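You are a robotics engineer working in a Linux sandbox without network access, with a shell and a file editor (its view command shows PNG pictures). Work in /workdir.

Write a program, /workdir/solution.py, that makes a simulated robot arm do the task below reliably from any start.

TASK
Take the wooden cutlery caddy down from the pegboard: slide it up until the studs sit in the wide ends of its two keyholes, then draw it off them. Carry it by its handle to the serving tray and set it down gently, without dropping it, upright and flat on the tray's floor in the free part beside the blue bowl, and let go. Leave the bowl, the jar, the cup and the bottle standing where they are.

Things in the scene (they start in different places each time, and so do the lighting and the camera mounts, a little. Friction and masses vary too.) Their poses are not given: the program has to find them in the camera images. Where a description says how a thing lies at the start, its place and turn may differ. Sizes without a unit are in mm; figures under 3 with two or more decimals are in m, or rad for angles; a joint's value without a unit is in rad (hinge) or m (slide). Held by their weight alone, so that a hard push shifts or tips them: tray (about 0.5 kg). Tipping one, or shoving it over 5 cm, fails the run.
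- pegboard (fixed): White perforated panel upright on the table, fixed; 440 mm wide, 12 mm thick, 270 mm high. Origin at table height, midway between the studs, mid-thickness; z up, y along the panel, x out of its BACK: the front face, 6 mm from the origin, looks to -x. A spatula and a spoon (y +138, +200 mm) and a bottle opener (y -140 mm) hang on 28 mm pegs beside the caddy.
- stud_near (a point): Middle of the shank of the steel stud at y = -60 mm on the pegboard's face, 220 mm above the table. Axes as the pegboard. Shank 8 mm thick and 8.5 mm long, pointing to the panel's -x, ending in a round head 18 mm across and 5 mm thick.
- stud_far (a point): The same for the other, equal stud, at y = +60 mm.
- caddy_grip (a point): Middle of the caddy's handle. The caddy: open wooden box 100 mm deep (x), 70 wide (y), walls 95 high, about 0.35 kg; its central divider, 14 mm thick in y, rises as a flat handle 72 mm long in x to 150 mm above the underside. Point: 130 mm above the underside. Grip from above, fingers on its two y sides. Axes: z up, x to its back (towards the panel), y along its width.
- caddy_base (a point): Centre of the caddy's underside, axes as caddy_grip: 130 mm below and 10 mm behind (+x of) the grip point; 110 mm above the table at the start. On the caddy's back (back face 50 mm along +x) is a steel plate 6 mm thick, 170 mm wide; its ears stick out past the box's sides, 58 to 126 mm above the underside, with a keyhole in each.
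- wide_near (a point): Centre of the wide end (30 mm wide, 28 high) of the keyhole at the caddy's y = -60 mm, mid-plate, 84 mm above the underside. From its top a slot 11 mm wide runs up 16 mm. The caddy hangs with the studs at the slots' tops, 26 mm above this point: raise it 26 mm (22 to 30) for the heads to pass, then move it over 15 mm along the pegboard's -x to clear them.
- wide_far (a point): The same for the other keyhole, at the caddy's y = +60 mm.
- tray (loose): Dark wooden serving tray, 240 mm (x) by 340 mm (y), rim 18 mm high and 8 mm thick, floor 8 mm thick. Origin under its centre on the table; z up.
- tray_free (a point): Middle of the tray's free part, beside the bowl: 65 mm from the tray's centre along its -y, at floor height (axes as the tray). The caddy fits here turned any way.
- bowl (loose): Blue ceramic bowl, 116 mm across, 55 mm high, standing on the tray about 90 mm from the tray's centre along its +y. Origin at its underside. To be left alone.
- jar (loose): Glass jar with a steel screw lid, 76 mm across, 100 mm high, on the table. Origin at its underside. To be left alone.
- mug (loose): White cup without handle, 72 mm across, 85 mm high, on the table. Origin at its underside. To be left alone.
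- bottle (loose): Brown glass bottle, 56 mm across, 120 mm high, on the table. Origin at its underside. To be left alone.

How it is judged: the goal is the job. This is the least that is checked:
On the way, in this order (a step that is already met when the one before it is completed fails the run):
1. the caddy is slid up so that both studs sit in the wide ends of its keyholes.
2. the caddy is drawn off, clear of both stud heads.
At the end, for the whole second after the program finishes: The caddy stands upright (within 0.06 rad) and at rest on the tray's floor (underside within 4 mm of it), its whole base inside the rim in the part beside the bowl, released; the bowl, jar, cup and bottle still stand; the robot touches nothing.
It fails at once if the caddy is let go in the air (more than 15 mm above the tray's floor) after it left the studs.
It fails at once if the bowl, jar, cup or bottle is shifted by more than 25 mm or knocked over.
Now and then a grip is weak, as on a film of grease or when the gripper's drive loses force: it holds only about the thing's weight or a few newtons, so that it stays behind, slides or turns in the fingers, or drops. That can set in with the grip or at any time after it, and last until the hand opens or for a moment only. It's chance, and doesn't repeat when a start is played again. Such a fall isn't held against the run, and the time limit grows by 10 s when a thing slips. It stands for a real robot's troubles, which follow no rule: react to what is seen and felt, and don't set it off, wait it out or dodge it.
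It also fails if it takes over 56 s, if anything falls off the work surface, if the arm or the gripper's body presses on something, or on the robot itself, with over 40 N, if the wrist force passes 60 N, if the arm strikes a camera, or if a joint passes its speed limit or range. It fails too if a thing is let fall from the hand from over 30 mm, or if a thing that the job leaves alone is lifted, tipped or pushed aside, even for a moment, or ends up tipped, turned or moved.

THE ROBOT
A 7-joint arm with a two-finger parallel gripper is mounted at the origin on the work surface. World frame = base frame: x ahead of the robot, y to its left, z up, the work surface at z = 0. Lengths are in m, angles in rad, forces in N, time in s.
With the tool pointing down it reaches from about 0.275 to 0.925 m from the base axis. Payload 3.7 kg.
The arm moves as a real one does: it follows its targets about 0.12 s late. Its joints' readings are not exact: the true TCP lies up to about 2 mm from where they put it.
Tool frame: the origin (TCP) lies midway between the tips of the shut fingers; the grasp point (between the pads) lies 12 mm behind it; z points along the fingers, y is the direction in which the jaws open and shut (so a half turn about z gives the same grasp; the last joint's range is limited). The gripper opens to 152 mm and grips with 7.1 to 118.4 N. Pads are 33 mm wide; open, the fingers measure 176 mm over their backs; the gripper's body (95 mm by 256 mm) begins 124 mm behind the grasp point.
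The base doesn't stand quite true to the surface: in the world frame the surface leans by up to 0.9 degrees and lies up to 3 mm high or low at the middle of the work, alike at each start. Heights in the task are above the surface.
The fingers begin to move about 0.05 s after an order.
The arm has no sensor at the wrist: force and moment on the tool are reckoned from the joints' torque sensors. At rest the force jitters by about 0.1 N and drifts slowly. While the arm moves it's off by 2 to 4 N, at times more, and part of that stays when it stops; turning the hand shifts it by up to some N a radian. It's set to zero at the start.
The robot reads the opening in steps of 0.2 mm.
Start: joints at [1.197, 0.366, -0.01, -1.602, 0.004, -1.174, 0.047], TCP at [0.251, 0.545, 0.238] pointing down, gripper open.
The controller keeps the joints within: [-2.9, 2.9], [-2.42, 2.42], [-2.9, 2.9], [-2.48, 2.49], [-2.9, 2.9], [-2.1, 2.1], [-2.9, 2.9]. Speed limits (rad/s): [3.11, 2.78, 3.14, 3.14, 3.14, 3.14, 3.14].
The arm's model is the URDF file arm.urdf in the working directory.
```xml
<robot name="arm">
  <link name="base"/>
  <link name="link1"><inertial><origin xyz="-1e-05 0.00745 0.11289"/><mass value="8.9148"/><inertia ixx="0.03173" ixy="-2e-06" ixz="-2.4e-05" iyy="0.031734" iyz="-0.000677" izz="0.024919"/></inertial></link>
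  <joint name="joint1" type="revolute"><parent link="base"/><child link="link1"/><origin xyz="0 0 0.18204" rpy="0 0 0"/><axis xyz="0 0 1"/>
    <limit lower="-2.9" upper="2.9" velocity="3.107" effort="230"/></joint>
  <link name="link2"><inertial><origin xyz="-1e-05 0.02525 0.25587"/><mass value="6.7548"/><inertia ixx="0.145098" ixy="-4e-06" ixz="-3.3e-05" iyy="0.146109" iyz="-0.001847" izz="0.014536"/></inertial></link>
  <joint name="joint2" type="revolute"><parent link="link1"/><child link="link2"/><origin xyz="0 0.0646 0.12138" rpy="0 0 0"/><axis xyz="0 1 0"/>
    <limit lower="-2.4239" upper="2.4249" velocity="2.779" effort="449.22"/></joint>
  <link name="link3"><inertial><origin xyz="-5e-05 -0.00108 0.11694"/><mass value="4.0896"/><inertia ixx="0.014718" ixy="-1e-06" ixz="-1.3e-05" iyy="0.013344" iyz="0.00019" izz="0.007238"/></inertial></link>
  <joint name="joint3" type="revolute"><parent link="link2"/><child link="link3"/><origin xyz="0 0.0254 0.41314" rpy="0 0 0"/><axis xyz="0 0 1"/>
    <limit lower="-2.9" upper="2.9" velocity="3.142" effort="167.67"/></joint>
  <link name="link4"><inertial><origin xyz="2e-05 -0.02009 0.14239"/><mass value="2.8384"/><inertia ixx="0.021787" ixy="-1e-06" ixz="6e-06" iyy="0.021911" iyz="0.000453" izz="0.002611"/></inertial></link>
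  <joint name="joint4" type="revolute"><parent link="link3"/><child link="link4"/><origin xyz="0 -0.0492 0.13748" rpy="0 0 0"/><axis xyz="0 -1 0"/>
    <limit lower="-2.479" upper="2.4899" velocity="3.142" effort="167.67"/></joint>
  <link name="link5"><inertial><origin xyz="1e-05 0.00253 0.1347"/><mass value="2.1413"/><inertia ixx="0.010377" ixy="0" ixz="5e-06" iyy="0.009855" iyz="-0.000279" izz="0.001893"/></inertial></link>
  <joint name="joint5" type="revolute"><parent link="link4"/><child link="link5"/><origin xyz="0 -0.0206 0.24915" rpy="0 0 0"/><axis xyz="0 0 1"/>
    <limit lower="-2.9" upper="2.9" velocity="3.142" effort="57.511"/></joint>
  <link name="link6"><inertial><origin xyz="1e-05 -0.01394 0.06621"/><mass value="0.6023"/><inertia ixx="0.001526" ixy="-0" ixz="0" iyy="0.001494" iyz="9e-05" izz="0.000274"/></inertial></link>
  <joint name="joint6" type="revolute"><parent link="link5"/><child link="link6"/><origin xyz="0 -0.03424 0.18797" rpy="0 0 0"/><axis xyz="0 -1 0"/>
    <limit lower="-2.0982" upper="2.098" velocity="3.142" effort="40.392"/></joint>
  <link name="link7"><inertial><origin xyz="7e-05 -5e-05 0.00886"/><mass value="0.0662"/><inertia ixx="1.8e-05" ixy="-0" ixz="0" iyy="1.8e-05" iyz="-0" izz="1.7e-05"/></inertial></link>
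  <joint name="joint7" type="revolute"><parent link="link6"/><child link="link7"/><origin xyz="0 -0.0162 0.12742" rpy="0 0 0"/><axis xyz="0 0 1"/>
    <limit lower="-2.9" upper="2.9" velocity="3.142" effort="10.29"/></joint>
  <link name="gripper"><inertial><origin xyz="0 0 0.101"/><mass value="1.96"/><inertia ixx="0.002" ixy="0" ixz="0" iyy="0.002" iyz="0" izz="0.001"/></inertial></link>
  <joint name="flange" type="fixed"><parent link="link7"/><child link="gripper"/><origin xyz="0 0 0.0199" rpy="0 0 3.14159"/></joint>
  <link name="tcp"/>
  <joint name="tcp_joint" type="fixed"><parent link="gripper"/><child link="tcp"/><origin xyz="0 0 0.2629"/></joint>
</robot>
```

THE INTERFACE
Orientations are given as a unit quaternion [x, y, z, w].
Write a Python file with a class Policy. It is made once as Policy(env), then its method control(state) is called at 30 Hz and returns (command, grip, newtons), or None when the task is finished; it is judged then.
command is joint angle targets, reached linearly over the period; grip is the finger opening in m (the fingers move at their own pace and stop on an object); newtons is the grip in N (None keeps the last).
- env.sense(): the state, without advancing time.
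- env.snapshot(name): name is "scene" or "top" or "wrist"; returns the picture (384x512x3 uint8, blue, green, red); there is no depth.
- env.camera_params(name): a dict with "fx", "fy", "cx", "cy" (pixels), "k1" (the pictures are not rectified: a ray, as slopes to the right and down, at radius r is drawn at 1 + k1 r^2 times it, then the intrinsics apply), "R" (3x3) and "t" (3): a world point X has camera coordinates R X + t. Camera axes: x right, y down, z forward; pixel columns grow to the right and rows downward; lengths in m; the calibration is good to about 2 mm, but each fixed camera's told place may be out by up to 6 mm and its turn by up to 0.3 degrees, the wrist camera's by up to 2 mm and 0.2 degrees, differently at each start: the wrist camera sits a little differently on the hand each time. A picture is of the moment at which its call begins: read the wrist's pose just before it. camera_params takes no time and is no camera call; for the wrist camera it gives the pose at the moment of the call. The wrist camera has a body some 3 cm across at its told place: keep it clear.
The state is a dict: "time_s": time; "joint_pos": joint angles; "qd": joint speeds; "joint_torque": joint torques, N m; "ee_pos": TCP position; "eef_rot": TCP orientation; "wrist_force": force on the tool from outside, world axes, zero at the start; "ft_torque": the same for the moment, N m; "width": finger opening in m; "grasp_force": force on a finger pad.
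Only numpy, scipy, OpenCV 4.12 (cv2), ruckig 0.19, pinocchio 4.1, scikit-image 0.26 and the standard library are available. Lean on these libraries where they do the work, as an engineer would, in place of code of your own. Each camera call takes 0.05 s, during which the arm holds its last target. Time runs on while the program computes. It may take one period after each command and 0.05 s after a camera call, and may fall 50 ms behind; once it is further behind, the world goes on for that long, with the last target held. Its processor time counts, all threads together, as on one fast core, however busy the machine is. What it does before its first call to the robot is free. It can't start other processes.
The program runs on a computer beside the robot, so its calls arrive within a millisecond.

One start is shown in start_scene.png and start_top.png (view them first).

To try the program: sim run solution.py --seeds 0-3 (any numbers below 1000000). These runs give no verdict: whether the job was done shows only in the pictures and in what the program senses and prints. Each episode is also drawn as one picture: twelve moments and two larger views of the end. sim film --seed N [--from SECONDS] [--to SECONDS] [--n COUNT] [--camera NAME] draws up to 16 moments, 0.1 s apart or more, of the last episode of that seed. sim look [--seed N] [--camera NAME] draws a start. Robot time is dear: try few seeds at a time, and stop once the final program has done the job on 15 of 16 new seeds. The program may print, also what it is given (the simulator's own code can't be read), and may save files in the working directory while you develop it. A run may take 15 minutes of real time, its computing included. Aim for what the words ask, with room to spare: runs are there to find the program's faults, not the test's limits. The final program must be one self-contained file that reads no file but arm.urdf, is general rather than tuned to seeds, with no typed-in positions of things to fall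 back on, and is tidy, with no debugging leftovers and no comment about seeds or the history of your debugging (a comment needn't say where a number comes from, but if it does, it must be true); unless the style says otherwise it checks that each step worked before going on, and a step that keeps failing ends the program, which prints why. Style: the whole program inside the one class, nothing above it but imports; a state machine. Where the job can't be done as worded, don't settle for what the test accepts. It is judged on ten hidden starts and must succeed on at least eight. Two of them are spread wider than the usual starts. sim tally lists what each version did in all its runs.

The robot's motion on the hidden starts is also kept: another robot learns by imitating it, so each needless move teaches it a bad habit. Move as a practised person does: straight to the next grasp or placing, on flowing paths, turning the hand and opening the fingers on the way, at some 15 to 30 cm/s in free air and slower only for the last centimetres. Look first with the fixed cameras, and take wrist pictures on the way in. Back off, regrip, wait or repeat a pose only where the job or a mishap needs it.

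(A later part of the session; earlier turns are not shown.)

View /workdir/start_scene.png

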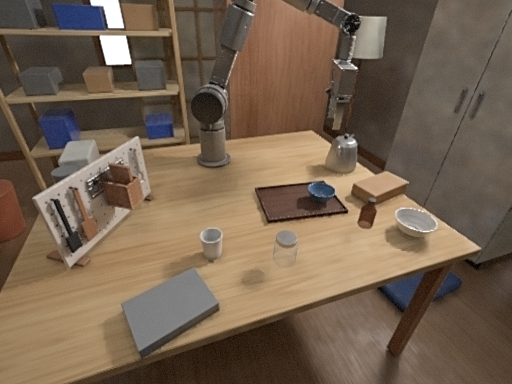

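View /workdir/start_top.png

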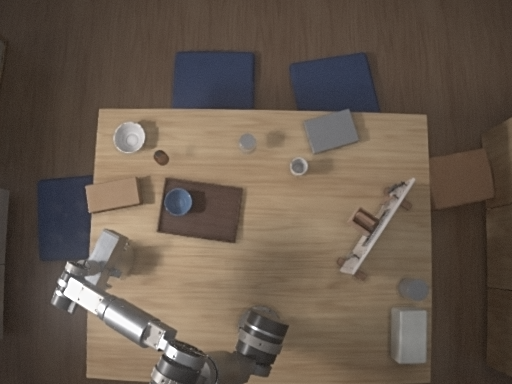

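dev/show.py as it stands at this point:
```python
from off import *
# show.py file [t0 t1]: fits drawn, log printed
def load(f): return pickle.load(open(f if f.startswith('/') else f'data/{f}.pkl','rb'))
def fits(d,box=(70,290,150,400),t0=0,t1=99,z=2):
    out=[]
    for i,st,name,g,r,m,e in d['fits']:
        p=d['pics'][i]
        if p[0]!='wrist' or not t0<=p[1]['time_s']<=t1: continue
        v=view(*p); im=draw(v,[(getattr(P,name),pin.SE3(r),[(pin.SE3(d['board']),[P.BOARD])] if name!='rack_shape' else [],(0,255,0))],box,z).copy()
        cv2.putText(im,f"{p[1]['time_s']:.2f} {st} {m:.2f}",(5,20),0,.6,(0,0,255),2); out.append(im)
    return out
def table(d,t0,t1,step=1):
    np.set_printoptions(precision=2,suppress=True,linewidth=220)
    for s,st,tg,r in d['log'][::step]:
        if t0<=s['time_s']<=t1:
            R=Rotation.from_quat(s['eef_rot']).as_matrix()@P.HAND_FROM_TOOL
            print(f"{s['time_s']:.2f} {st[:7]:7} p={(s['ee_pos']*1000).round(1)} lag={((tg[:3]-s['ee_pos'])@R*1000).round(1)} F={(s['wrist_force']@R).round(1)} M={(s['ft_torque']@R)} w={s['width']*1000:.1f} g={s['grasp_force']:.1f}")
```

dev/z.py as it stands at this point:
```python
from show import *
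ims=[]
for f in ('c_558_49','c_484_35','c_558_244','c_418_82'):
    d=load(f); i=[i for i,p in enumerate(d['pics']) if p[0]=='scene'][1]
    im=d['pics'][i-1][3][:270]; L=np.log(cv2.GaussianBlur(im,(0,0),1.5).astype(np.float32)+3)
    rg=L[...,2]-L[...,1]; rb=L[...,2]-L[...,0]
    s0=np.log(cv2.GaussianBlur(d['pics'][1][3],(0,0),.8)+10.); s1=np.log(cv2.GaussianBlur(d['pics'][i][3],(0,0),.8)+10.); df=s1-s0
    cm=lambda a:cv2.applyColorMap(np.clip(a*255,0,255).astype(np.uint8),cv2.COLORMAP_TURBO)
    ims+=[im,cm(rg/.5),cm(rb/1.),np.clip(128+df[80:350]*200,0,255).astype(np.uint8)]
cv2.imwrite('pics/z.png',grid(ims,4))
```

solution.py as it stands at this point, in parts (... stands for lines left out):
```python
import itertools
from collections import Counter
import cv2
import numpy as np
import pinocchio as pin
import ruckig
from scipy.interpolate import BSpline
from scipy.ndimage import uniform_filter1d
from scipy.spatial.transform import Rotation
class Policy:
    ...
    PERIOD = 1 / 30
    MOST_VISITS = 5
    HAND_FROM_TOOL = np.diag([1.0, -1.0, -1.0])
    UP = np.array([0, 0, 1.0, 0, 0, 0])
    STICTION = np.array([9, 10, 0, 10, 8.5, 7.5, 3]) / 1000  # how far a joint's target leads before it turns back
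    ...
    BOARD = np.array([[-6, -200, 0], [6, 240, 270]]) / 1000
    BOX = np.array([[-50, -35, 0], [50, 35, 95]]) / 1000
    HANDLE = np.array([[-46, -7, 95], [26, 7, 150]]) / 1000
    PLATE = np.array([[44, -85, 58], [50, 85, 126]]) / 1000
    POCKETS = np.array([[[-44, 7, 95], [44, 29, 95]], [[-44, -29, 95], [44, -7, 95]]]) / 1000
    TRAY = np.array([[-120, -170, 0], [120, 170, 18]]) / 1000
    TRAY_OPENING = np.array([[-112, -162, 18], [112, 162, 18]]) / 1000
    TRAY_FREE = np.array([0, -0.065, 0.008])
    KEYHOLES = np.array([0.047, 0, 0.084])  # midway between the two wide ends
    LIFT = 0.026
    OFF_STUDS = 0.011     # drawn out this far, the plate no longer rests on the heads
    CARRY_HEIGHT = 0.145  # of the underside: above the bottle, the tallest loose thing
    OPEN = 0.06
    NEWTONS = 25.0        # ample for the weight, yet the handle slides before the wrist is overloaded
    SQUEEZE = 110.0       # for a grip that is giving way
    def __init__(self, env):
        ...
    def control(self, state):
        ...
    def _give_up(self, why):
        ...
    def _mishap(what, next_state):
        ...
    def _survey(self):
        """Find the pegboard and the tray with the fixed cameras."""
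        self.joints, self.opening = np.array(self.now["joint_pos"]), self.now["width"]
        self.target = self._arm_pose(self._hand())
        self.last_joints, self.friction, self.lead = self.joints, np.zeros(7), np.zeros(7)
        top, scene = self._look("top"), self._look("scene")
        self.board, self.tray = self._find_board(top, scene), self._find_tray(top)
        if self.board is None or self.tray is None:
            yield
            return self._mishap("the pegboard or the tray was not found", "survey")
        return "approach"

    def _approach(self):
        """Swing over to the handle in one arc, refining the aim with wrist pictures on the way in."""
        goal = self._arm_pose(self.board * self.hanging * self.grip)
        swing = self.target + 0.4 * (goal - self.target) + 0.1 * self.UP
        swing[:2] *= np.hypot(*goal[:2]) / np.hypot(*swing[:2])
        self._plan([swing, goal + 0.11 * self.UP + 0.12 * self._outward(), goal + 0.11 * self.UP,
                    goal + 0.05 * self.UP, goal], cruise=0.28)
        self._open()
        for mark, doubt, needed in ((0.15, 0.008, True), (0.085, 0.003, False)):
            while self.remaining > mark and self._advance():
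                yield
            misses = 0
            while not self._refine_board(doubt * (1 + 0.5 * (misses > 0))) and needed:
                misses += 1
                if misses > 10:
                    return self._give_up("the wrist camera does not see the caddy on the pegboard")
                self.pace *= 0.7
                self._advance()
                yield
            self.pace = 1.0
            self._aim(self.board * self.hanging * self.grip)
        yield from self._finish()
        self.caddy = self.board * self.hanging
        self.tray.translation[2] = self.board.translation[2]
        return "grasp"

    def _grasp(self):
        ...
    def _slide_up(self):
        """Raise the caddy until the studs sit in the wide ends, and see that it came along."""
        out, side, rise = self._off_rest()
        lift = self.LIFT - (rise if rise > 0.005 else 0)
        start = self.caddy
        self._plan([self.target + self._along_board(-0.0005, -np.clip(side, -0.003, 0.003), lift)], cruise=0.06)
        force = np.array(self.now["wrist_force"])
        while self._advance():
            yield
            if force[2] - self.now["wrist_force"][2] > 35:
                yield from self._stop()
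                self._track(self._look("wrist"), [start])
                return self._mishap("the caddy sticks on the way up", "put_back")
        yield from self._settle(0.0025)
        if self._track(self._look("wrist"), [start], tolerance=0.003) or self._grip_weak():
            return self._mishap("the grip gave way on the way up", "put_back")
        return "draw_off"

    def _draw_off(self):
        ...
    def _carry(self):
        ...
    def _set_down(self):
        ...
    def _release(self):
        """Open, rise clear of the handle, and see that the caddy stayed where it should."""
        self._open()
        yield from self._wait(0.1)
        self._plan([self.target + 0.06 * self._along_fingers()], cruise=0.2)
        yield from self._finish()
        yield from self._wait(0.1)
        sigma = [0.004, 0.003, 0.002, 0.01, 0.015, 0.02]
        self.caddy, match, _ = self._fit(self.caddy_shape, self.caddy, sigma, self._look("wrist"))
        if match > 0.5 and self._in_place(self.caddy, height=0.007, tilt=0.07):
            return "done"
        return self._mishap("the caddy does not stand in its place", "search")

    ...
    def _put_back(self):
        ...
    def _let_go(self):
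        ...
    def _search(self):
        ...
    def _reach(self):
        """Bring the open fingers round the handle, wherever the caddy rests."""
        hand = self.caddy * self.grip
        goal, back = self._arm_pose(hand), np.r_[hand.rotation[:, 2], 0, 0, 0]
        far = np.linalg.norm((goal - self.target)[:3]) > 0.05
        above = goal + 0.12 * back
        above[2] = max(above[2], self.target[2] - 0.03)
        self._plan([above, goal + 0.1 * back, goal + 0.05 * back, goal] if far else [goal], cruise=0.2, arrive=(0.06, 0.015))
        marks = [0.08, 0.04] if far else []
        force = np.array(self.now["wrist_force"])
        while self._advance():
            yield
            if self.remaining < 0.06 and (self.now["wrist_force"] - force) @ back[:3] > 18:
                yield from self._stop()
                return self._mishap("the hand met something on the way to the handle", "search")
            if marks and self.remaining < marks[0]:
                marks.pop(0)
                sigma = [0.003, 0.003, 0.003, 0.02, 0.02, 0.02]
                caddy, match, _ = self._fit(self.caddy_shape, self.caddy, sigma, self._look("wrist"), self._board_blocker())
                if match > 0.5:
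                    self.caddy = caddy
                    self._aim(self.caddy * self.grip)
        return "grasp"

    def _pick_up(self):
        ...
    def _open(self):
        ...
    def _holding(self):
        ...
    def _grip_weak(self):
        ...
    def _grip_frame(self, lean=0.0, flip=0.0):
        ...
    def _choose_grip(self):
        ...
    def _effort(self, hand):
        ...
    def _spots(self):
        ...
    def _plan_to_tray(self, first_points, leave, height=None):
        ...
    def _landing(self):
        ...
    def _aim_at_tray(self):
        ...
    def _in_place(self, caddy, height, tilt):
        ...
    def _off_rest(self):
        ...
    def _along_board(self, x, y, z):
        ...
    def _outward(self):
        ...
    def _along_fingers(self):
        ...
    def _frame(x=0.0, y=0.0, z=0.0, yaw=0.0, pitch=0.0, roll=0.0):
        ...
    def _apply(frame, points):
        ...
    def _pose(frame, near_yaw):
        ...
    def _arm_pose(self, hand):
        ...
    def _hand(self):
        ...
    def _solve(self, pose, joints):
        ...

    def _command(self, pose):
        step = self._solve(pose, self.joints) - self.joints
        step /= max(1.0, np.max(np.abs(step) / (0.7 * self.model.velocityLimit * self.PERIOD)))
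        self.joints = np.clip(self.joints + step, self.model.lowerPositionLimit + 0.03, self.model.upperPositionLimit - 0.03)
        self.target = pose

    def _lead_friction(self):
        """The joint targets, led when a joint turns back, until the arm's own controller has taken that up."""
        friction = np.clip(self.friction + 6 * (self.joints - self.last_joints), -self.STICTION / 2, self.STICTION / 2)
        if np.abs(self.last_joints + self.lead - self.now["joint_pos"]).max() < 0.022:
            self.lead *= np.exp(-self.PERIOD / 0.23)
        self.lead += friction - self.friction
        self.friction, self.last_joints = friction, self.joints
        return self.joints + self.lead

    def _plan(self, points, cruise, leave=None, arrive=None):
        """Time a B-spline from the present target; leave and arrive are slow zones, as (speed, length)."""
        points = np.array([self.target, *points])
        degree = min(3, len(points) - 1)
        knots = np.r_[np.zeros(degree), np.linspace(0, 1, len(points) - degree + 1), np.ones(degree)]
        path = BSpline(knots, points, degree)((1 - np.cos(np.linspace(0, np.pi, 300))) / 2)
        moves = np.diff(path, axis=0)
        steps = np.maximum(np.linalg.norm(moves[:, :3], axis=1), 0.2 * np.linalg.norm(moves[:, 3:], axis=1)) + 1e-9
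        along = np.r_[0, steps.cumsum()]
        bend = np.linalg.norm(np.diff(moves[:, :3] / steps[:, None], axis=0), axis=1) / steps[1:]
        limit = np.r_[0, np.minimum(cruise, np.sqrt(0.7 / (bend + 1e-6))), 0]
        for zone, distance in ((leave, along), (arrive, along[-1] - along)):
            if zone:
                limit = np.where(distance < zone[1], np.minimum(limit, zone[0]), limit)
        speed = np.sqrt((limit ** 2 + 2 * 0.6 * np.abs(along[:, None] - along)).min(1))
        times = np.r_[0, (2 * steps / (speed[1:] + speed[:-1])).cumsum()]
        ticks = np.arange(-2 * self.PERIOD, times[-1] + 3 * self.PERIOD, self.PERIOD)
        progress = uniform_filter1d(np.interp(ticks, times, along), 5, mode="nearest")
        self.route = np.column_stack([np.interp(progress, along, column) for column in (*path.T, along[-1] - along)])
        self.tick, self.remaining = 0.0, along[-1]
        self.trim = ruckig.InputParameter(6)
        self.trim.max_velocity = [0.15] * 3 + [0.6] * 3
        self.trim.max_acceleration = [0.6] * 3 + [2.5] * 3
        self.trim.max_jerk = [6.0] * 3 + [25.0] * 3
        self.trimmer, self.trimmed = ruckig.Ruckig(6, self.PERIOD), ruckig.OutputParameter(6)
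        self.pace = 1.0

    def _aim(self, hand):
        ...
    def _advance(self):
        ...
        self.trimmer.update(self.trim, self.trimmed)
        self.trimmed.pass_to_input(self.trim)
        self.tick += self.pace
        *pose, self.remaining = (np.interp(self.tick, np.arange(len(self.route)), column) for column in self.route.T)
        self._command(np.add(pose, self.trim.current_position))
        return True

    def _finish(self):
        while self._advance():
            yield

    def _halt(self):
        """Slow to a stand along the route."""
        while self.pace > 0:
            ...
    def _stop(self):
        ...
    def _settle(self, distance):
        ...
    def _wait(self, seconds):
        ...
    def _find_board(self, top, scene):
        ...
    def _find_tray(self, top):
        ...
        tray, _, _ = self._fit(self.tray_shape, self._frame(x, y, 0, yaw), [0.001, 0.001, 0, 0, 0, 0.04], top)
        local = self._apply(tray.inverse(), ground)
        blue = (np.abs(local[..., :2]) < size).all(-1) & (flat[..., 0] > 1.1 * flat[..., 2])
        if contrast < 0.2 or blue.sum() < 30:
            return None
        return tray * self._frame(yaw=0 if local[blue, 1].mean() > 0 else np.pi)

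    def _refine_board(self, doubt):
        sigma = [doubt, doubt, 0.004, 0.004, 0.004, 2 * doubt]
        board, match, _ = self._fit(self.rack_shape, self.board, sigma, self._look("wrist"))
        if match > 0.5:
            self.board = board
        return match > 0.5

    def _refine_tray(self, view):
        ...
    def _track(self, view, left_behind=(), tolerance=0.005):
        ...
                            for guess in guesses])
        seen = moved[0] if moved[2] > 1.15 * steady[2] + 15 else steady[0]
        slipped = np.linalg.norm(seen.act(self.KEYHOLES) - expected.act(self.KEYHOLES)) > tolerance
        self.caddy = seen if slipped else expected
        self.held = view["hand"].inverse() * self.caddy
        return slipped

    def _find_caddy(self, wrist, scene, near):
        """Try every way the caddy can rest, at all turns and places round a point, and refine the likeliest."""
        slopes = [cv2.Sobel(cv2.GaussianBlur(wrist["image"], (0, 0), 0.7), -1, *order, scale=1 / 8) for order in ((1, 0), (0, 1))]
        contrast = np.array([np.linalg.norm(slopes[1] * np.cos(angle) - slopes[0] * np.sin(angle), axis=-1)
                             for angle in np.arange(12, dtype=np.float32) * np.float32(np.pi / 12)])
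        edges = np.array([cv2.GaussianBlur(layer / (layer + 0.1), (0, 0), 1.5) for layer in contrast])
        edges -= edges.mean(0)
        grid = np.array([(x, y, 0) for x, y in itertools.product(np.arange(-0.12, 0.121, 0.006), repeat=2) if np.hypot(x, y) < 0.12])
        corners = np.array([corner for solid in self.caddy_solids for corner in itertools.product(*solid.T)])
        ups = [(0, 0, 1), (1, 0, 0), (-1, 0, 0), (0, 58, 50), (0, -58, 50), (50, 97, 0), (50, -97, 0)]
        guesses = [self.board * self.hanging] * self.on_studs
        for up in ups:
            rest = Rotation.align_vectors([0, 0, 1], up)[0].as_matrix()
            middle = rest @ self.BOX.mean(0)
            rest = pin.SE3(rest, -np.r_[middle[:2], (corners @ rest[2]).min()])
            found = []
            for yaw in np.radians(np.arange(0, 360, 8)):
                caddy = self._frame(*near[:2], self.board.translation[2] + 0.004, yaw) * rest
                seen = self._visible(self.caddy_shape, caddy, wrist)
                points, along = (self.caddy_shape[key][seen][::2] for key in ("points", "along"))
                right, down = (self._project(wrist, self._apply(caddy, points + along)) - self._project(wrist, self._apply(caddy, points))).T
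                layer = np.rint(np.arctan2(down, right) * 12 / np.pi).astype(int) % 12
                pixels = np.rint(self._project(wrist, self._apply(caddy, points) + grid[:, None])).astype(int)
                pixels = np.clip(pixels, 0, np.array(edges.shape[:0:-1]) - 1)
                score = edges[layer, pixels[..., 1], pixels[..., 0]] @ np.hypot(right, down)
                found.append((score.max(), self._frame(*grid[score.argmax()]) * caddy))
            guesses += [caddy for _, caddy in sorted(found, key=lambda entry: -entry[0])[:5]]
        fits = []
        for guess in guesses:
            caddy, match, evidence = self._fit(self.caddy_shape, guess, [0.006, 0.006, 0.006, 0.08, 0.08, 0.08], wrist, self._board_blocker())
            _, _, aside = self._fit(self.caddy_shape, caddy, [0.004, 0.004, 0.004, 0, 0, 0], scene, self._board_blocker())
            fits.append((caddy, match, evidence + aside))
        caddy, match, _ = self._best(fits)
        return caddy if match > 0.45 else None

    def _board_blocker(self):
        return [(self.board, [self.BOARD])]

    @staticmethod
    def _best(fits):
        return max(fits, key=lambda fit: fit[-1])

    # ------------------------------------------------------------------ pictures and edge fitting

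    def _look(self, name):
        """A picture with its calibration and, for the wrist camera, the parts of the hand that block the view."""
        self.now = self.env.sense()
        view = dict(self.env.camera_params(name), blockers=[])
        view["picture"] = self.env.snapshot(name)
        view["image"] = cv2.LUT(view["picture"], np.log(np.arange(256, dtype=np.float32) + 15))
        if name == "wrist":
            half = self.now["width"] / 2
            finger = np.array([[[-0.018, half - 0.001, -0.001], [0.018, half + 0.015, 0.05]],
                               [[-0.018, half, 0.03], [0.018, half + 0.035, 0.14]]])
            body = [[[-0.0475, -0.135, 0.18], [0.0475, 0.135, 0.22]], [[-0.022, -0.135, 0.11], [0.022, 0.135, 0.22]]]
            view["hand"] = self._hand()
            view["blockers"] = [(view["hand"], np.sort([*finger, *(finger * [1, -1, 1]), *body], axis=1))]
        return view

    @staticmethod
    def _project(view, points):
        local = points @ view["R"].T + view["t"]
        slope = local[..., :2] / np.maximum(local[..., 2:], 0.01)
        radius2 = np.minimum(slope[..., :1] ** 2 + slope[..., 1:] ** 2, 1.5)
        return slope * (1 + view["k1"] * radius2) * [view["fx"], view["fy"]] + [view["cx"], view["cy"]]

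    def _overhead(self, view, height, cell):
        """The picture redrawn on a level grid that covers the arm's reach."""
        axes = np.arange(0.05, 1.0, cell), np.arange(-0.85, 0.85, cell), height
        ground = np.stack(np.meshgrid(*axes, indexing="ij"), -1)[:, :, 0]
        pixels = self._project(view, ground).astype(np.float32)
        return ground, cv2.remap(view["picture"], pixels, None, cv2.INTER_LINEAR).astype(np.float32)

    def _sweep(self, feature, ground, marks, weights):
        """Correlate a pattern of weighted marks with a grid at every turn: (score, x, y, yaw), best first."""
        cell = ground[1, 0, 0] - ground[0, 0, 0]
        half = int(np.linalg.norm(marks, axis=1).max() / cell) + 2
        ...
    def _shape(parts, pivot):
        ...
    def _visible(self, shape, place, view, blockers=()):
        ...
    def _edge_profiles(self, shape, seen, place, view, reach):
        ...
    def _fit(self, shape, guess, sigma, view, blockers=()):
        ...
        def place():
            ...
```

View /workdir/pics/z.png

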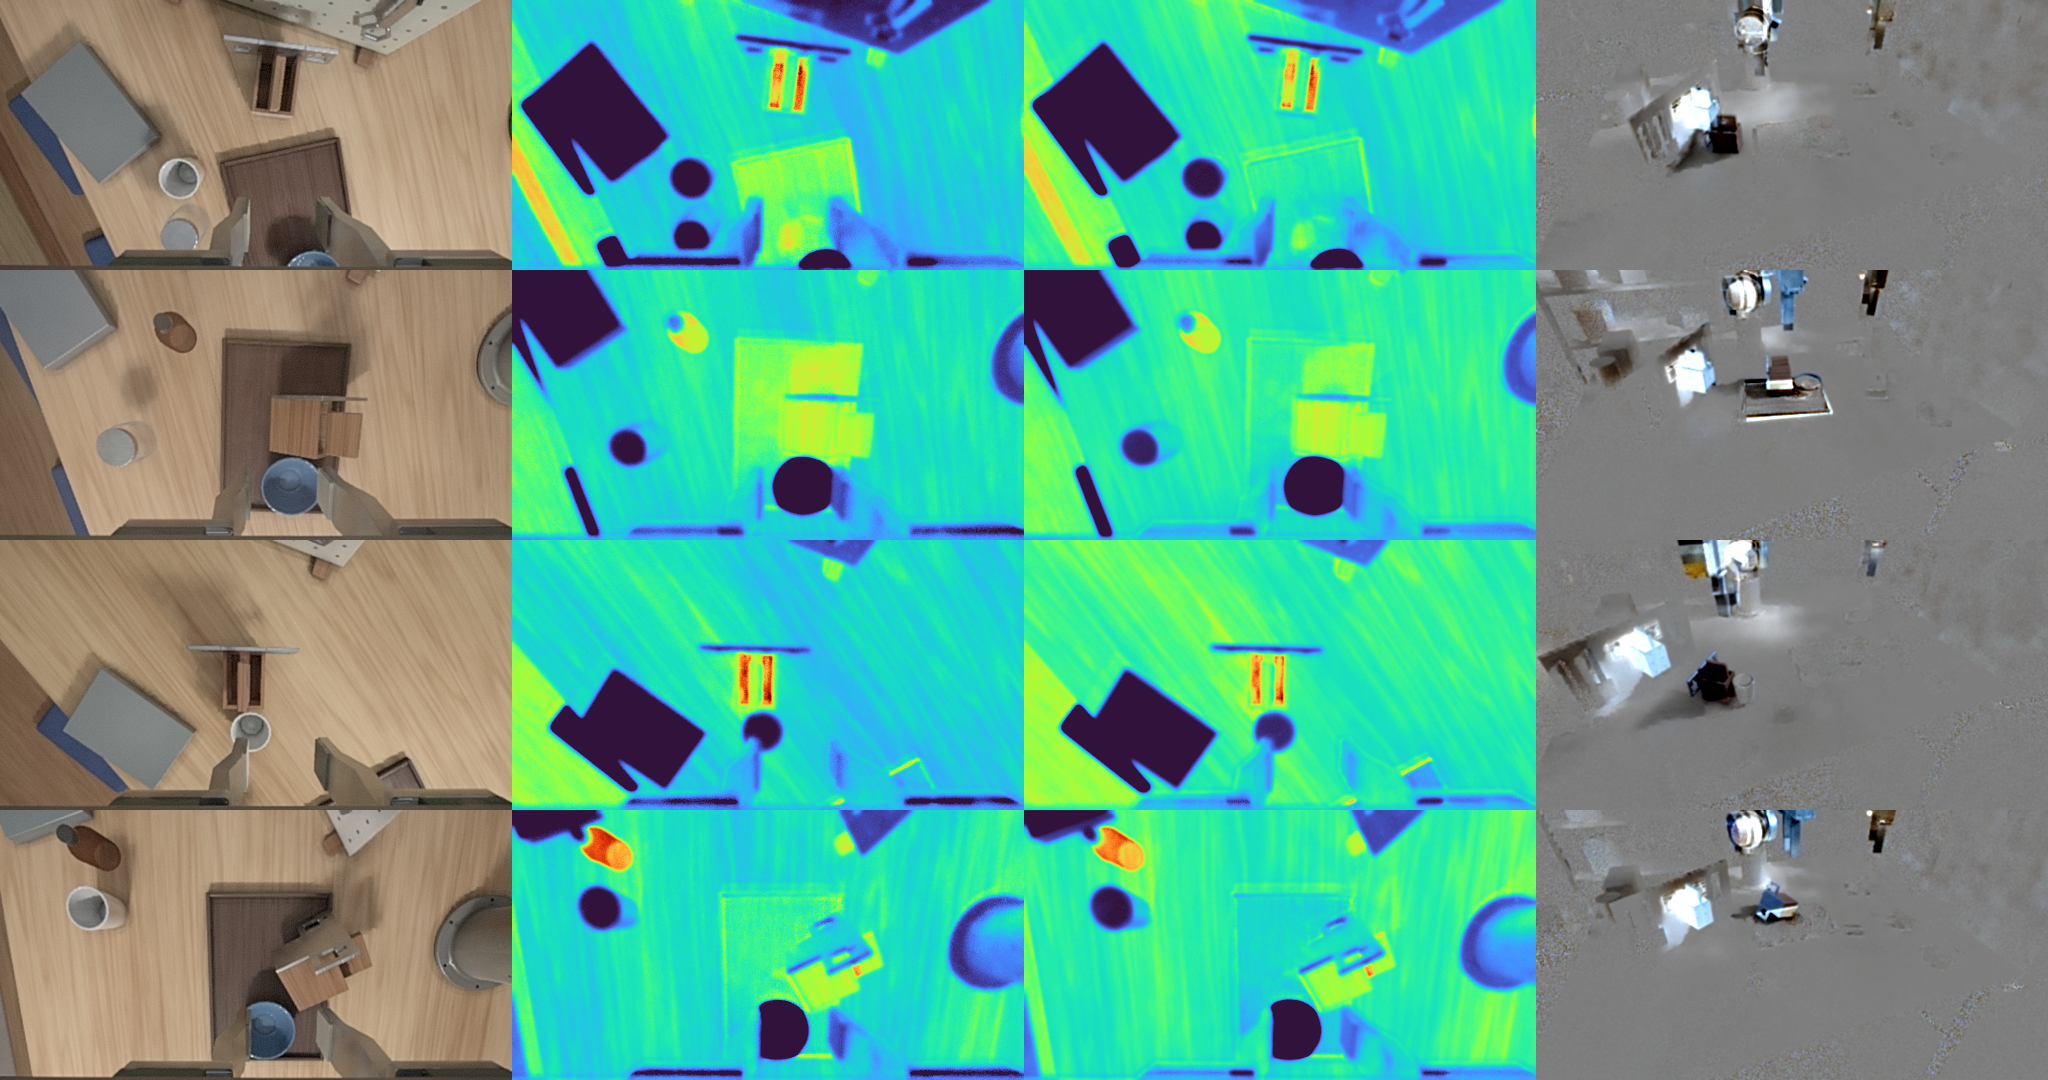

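```bash
cd /workdir; python - <<'E'
s=open('solution.py').read()
def rep(a,b):
    global s
    assert s.count(a)==1,(s.count(a),a)
    s=s.replace(a,b)
a=s.index("    def _find_caddy("); b=s.index("    def _board_blocker")
s=s[:a]+'''    def _find_caddy(self, wrist, scene, near):
        """Find where the scene picture has changed since the start, then how the caddy lies there."""
        change = np.abs(cv2.blur(scene["image"] - self.first_scene["image"], (2, 2))).max(-1) > 0.25
        change = cv2.blur(change.astype(np.float32), (17, 17))

        def changed(points):
            pixels = np.clip(np.rint(self._project(scene, points)).astype(int), 0, np.array(change.shape[::-1]) - 1)
            return change[pixels[..., 1], pixels[..., 0]]

        places = self._disc(0.18) + [*near[:2], 0.06]
        places = places[self._apply(self.board.inverse(), places)[:, 0] < -0.04]
        edges = self._edge_layers(wrist)
        guesses = []
        for _ in range(2):
            place = places[changed(places).argmax()]
            guesses += self._resting_guesses(wrist, edges, place)
            places = places[np.linalg.norm(places - place, axis=1) > 0.06]
        guesses = [caddy for _, caddy in sorted(guesses, key=lambda guess: -guess[0])[:24]]
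        fits, blockers = [], self._board_blocker()
        for guess in guesses + [self.board * self.hanging] * self.on_studs:
            caddy, _, _ = self._fit(self.caddy_shape, guess, [0.006, 0.006, 0.006, 0.1, 0.1, 0.1], wrist, blockers)
            fits.append(self._fit(self.caddy_shape, caddy, [0.003, 0.003, 0.003, 0.04, 0.04, 0.04], wrist, blockers))
        caddy, match, _ = self._best(fits)
        return caddy if match > 0.5 and (self.on_studs or changed(caddy.act(self.BOX.mean(0))) > 0.35) else None

    @staticmethod
    def _disc(radius):
        """Level offsets on a 6 mm grid within a radius."""
        ticks = np.arange(-radius, radius, 0.006)
        return np.array([(x, y, 0) for x in ticks for y in ticks if np.hypot(x, y) < radius])

    @staticmethod
    def _edge_layers(view):
        """Edge strength for twelve edge directions, less its mean over them."""
        smooth = cv2.GaussianBlur(view["image"], (0, 0), 0.7)
        right, down = (cv2.Sobel(smooth, -1, *order, scale=1 / 8) for order in ((1, 0), (0, 1)))
        xx, xy, yy = (np.einsum("ijk,ijk->ij", a, b) for a, b in ((right, right), (right, down), (down, down)))
        layers = []
        for angle in np.linspace(0, np.pi, 12, endpoint=False, dtype=np.float32):
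            cos, sin = np.cos(angle), np.sin(angle)
            contrast = np.sqrt(np.abs(sin * sin * xx - 2 * sin * cos * xy + cos * cos * yy))
            layers.append(cv2.GaussianBlur(contrast / (contrast + 0.06), (0, 0), 1.5))
        return layers - np.mean(layers, axis=0)

    def _resting_guesses(self, view, edges, place):
        """For each way the caddy may stand, lean or lie round a place, its best turn and shift: (score, frame)."""
        corners = np.array([corner for solid in self.caddy_solids for corner in itertools.product(*solid.T)])
        tilts = [(0, roll) for roll in (0, 16, -16, 49, -49, 66, -66)]
        tilts += [(pitch, 0) for pitch in (14, -14, 30, -30, 76, -76, 90, -90)]
        tilts += [(pitch, side * roll) for pitch, roll in ((-27, 90), (-15, 70), (-15, 50), (12, 50)) for side in (1, -1)]
        turns = Rotation.from_euler("z", np.arange(0, 360, 8)[:, None], degrees=True).as_matrix()
        offsets = self._disc(0.04)
        rows, columns = edges.shape[1:]
        shifts = np.rint(self._project(view, place + offsets) - self._project(view, place)).astype(int) @ [1, columns]
        ground = np.r_[place[:2], self.board.translation[2] + 0.005]
        under_camera = self._frame(*(-view["R"].T @ view["t"])[:2])
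        guesses = []
        for pitch, roll in np.radians(tilts):
            rest = self._frame(pitch=pitch, roll=roll)
            rest = self._frame(*-rest.act(self.BOX.mean(0))[:2], -self._apply(rest, corners)[:, 2].min()) * rest
            seen = self._visible(self.caddy_shape, under_camera * rest, dict(view, blockers=[]))
            points, along = self.caddy_shape["points"][seen], self.caddy_shape["along"][seen]
            pixels, ahead = (self._project(view, self._apply(rest, p) @ turns.transpose(0, 2, 1) + ground) for p in (points, points + along))
            right, down = np.moveaxis(ahead - pixels, -1, 0)
            layer = np.rint(np.arctan2(down, right) * 12 / np.pi).astype(int) % 12
            index = layer * rows * columns + np.rint(pixels).astype(int) @ [1, columns]
            scores = np.einsum("stp,tp->st", edges.take(index + shifts[:, None, None], mode="clip"), np.hypot(right, down))
            shift, turn = np.unravel_index(scores.argmax(), scores.shape)
            guesses.append((scores.max(), pin.SE3(turns[turn], ground + offsets[shift]) * rest))
        return guesses

'''+s[b:]
rep('''        top, scene = self._look("top"), self._look("scene")
        self.board, self.tray = self._find_board(top, scene), self._find_tray(top)''','''        top, self.first_scene = self._look("top"), self._look("scene")
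        self.board, self.tray = self._find_board(top, self.first_scene), self._find_tray(top)''')
a=s.index("        for mark, doubt, needed"); b=s.index("        self.caddy = self.board * self.hanging\n")
s=s[:a]+'''        yield from self._follow(0.15)
        doubt = 0.003 if self._refine_board(0.008) else 0.01
        yield from self._follow(0.085)
        for _ in range(10):
            if self._refine_board(doubt):
                break
            self.pace, doubt = 0.6 * self.pace, 0.01
            self._advance()
            yield
        else:
            return self._give_up("the wrist camera does not see the caddy on the pegboard")
        self.pace = 1.0
        yield from self._follow()
'''+s[b:]
rep('''        if match > 0.5:
            self.board = board
        return match > 0.5''','''        if match > 0.35:
            self.board = board
            self._aim(board * self.hanging * self.grip)
        return match > 0.5''')
rep('''    def _refine_board(self, doubt):
''','''    def _refine_board(self, doubt):
        """Aim anew from a wrist picture of the board and the caddy; True if it was a clear one."""
''')
rep('''    def _finish(self):
        while self._advance():''','''    def _follow(self, until=-1.0):
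        """Follow the route to its end, or until only so much of it is left."""
        while self.remaining > until and self._advance():''')
s=s.replace("self._finish()","self._follow()")
a=s.index("    def _lead_friction"); b=s.index("    def _plan(self")
s=s[:a]+'''    def _lead_friction(self):
        """The joint targets to send. A joint sticks when it turns back, which would bend the short path through
        the keyholes, so there its target is led until the arm's controller, integrating once it is close, takes over."""
        friction = np.clip(self.friction + 6 * (self.joints - self.last_joints), -self.STICTION / 2, self.STICTION / 2)
        unhooking = self.state in ("slide_up", "draw_off")
        if not unhooking or np.abs(self.last_joints + self.lead - self.now["joint_pos"]).max() < 0.024:
            self.lead *= np.exp(-self.PERIOD / 0.23)
        self.lead += unhooking * (friction - self.friction)
        self.friction, self.last_joints = friction, self.joints
        return self.joints + self.lead

'''+s[b:]
rep('''        lift = self.LIFT - (rise if rise > 0.005 else 0)
''','''        lift = self.LIFT - (rise if rise > 0.008 else 0) + self.now["ee_pos"][2] - self.target[2]
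''')
open('solution.py','w').write(s)
E
cat > dev/t5.py <<'E'
from show import *
import glob
ims=[]
for f in sys.argv[1:]:
    d=load(f); P.board=pin.SE3(d['board']); P.on_studs=False; P.first_scene=view(*d['pics'][1])
    lost=[s['ee_pos'] for s,st,*_ in d['log'] if st=='search'][0]
    for i in [i for i,p in enumerate(d['pics']) if p[0]=='scene'][1:-1][:3]:
        w=view(*d['pics'][i-1]); sc=view(*d['pics'][i]); best=P._best
        def b(x):
            print('   ',[(round(float(m),2),round(e)) for _,m,e in sorted(x,key=lambda f:-f[2])[:8]]); return best(x)
        P._best=b
        t=time.process_time(); c=P._find_caddy(w,sc,lost); P._best=best
        print(f,None if c is None else vec(c),round(time.process_time()-t,2))
        ims.append(draw(w,[] if c is None else [(P.caddy_shape,c,[],(0,255,0))],(0,240,130,430),2))
cv2.imwrite('pics/z.png',grid(ims,3))
E
OMP_NUM_THREADS=1 python dev/t5.py c_558_49 c_484_35 c_558_244 c_418_82
```

View /workdir/pics/z.png

```text
    [(0.87, 394), (0.82, 362), (0.74, 329), (0.6, 251), (0.57, 220), (0.53, 201), (0.57, 180), (0.55, 153)]
c_558_49 [ 507.8 -235.1   -7.5 -116.1   -2.4    0.6] 0.72
    [(0.74, 236), (0.72, 228), (0.71, 221), (0.69, 187), (0.63, 172), (0.63, 162), (0.62, 159), (0.61, 151)]
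c_484_35 [ 481.7   18.2   29.9 -104.3    0.8   50.3] 0.76
    [(0.79, 286), (0.73, 269), (0.76, 266), (0.7, 254), (0.72, 246), (0.61, 180), (0.51, 177), (0.5, 174)]
c_558_244 [ 603.2 -246.7   -8.6 -127.4    0.     0. ] 0.84
    [(0.55, 121), (0.48, 121), (0.5, 116), (0.49, 101), (0.44, 87), (0.45, 75), (0.46, 71), (0.43, 66)]
c_418_82 [430.  -35.8   5.6 -90.   -7.4   3.5] 0.78
    [(0.59, 151), (0.53, 128), (0.54, 123), (0.61, 122), (0.54, 120), (0.51, 115), (0.52, 101), (0.4, 83)]
c_418_82 [420.1 -34.8   9.  -89.6 -14.2   3.3] 0.79
    [(0.55, 111), (0.54, 106), (0.49, 97), (0.5, 94), (0.5, 79), (0.5, 78), (0.48, 68), (0.43, 67)]
c_418_82 [349.3 -36.4  17.4  24.   25.7 -11.4] 0.7
```

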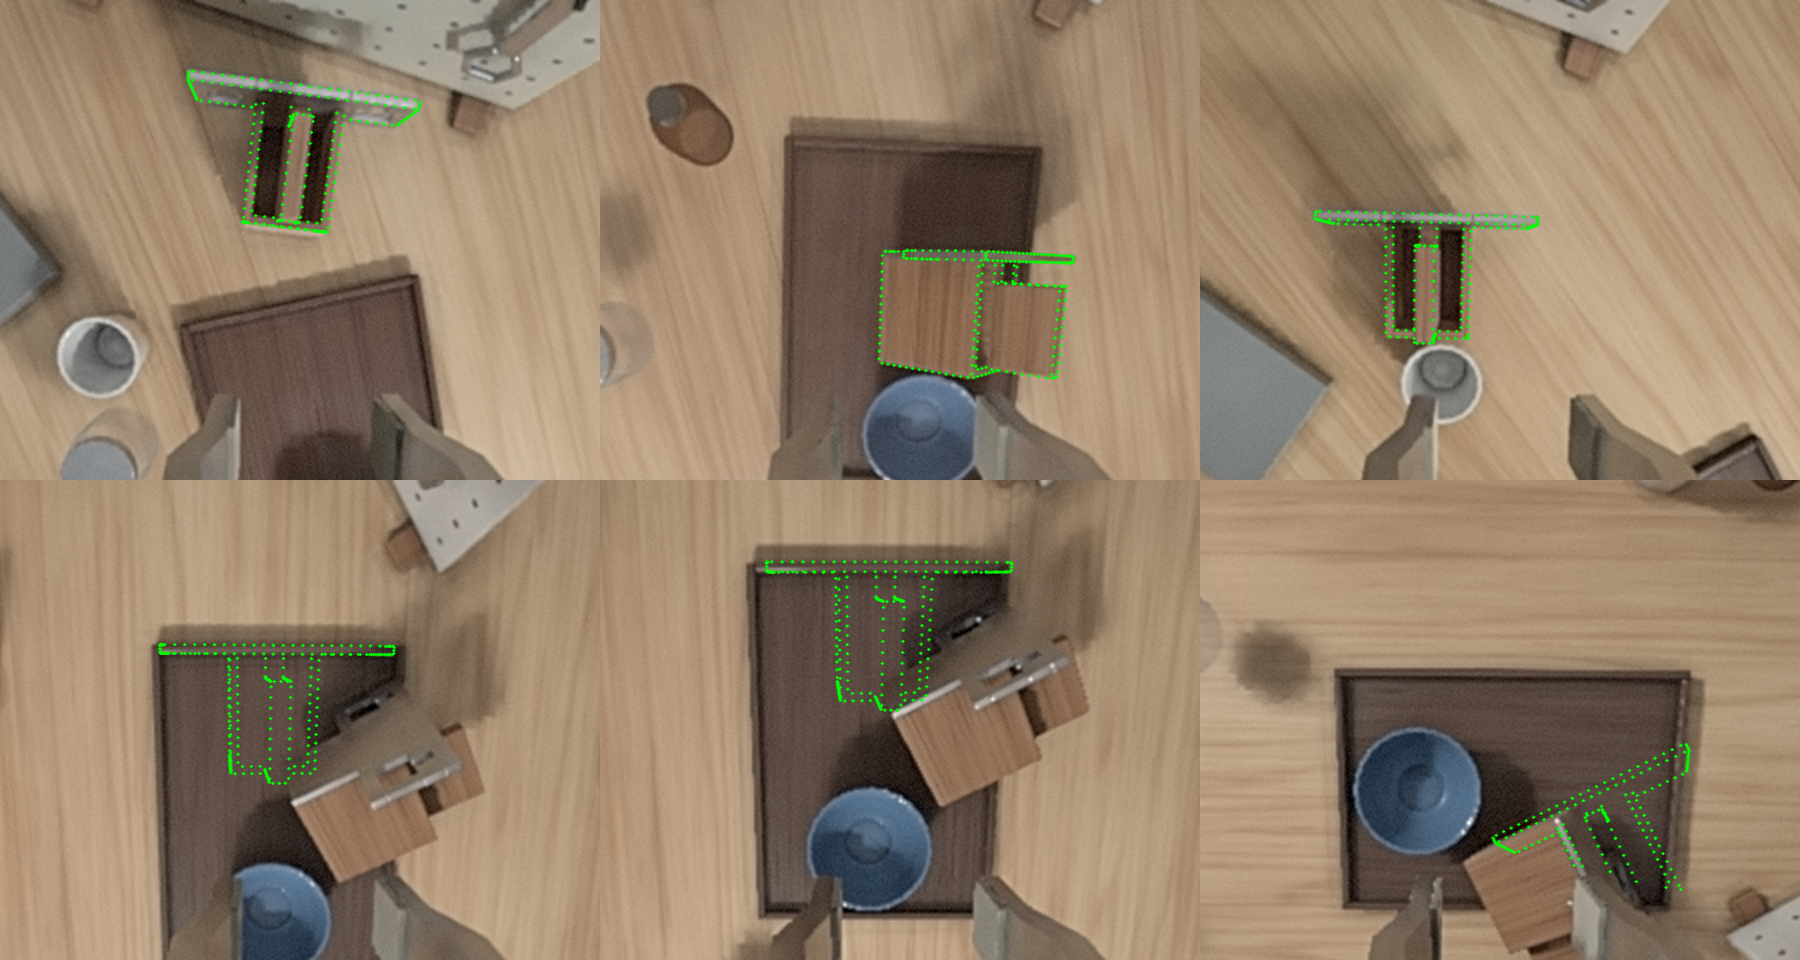

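```bash
cd /workdir; cat > dev/t6.py <<'E'
from show import *
d=load('c_418_82'); P.board=pin.SE3(d['board']); P.on_studs=False; P.first_scene=view(*d['pics'][1])
lost=[s['ee_pos'] for s,st,*_ in d['log'] if st=='search'][0]
i=[i for i,p in enumerate(d['pics']) if p[0]=='scene'][1]
w=view(*d['pics'][i-1]); sc=view(*d['pics'][i]); rg=P._resting_guesses
def f(v,e,p): print('place',p*1000); return rg(v,e,p)
P._resting_guesses=f; P._find_caddy(w,sc,lost)
E=P._edge_layers(w); G=[]
for x in (.33,.36):
  for y in (.0,.03): G+=rg(w,E,np.array([x,y,.06]))
F=[]
for s,g in G:
    c=P._fit(P.caddy_shape,g,[.006]*3+[.1]*3,w)[0]; F.append((*P._fit(P.caddy_shape,c,[.003]*3+[.04]*3,w),s,g))
F.sort(key=lambda f:-f[2]); print(sorted([round(s) for s,_ in G])[::-1][:30])
for c,m,e,s,g in F[:6]: print(vec(c),vec(c*P._frame(z=.0475))[:3],round(m,2),round(e),round(s),vec(g))
ch=(np.abs(cv2.blur(sc["image"] - P.first_scene["image"], (2, 2))).max(-1) > 0.25)
v2=dict(sc,picture=cv2.cvtColor(ch.astype(np.uint8)*200,cv2.COLOR_GRAY2BGR))
cv2.imwrite('pics/z.png',grid([draw(w,[(P.caddy_shape,F[0][0],[],(0,255,0))],(70,220,220,420),3)]+[draw(v,[(P.caddy_shape,F[0][0],[],(0,255,0))],(110,260,150,350),3) for v in (sc,v2)],3))
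E
python dev/t6.py
```

View /workdir/pics/z.png

```text
place [335.5  -5.8  60. ]
place [395.5 -23.8  60. ]
[34, 34, 33, 31, 31, 31, 30, 30, 30, 30, 30, 29, 29, 29, 29, 29, 29, 29, 29, 28, 28, 28, 28, 28, 28, 28, 28, 28, 28, 28]
[388.6  73.1  57.4 -59.  -23.   81.2] [346.9  51.4  64.1] 0.83 245 24 [383.4  71.5  41.7 -56.  -15.   70. ]
[388.6  73.1  57.3 -59.  -23.   81.2] [346.8  51.4  64. ] 0.82 243 24 [377.4  83.5  41.7 -56.  -15.   70. ]
[392.2  74.2  62.1 -65.4 -23.2  92.5] [349.3  53.7  60.2] 0.62 142 18 [392.7  76.8  50.9 -64.  -27.   90. ]
[391.6  74.5  60.3 -65.7 -23.1  93. ] [348.8  54.1  58. ] 0.58 137 23 [392.7  76.8  50.9 -64.  -27.   90. ]
[406.2  32.   23.2 -87.   28.3   4.1] [404.    9.4  65. ] 0.43 95 27 [397.2  31.7  20.1 -88.   30.    0. ]
[329.9  92.6  47.7  26.7   2.3  66.2] [350.2  54.2  66.9] 0.45 93 24 [338.4  95.6  49.2  24.   -0.   66. ]
```

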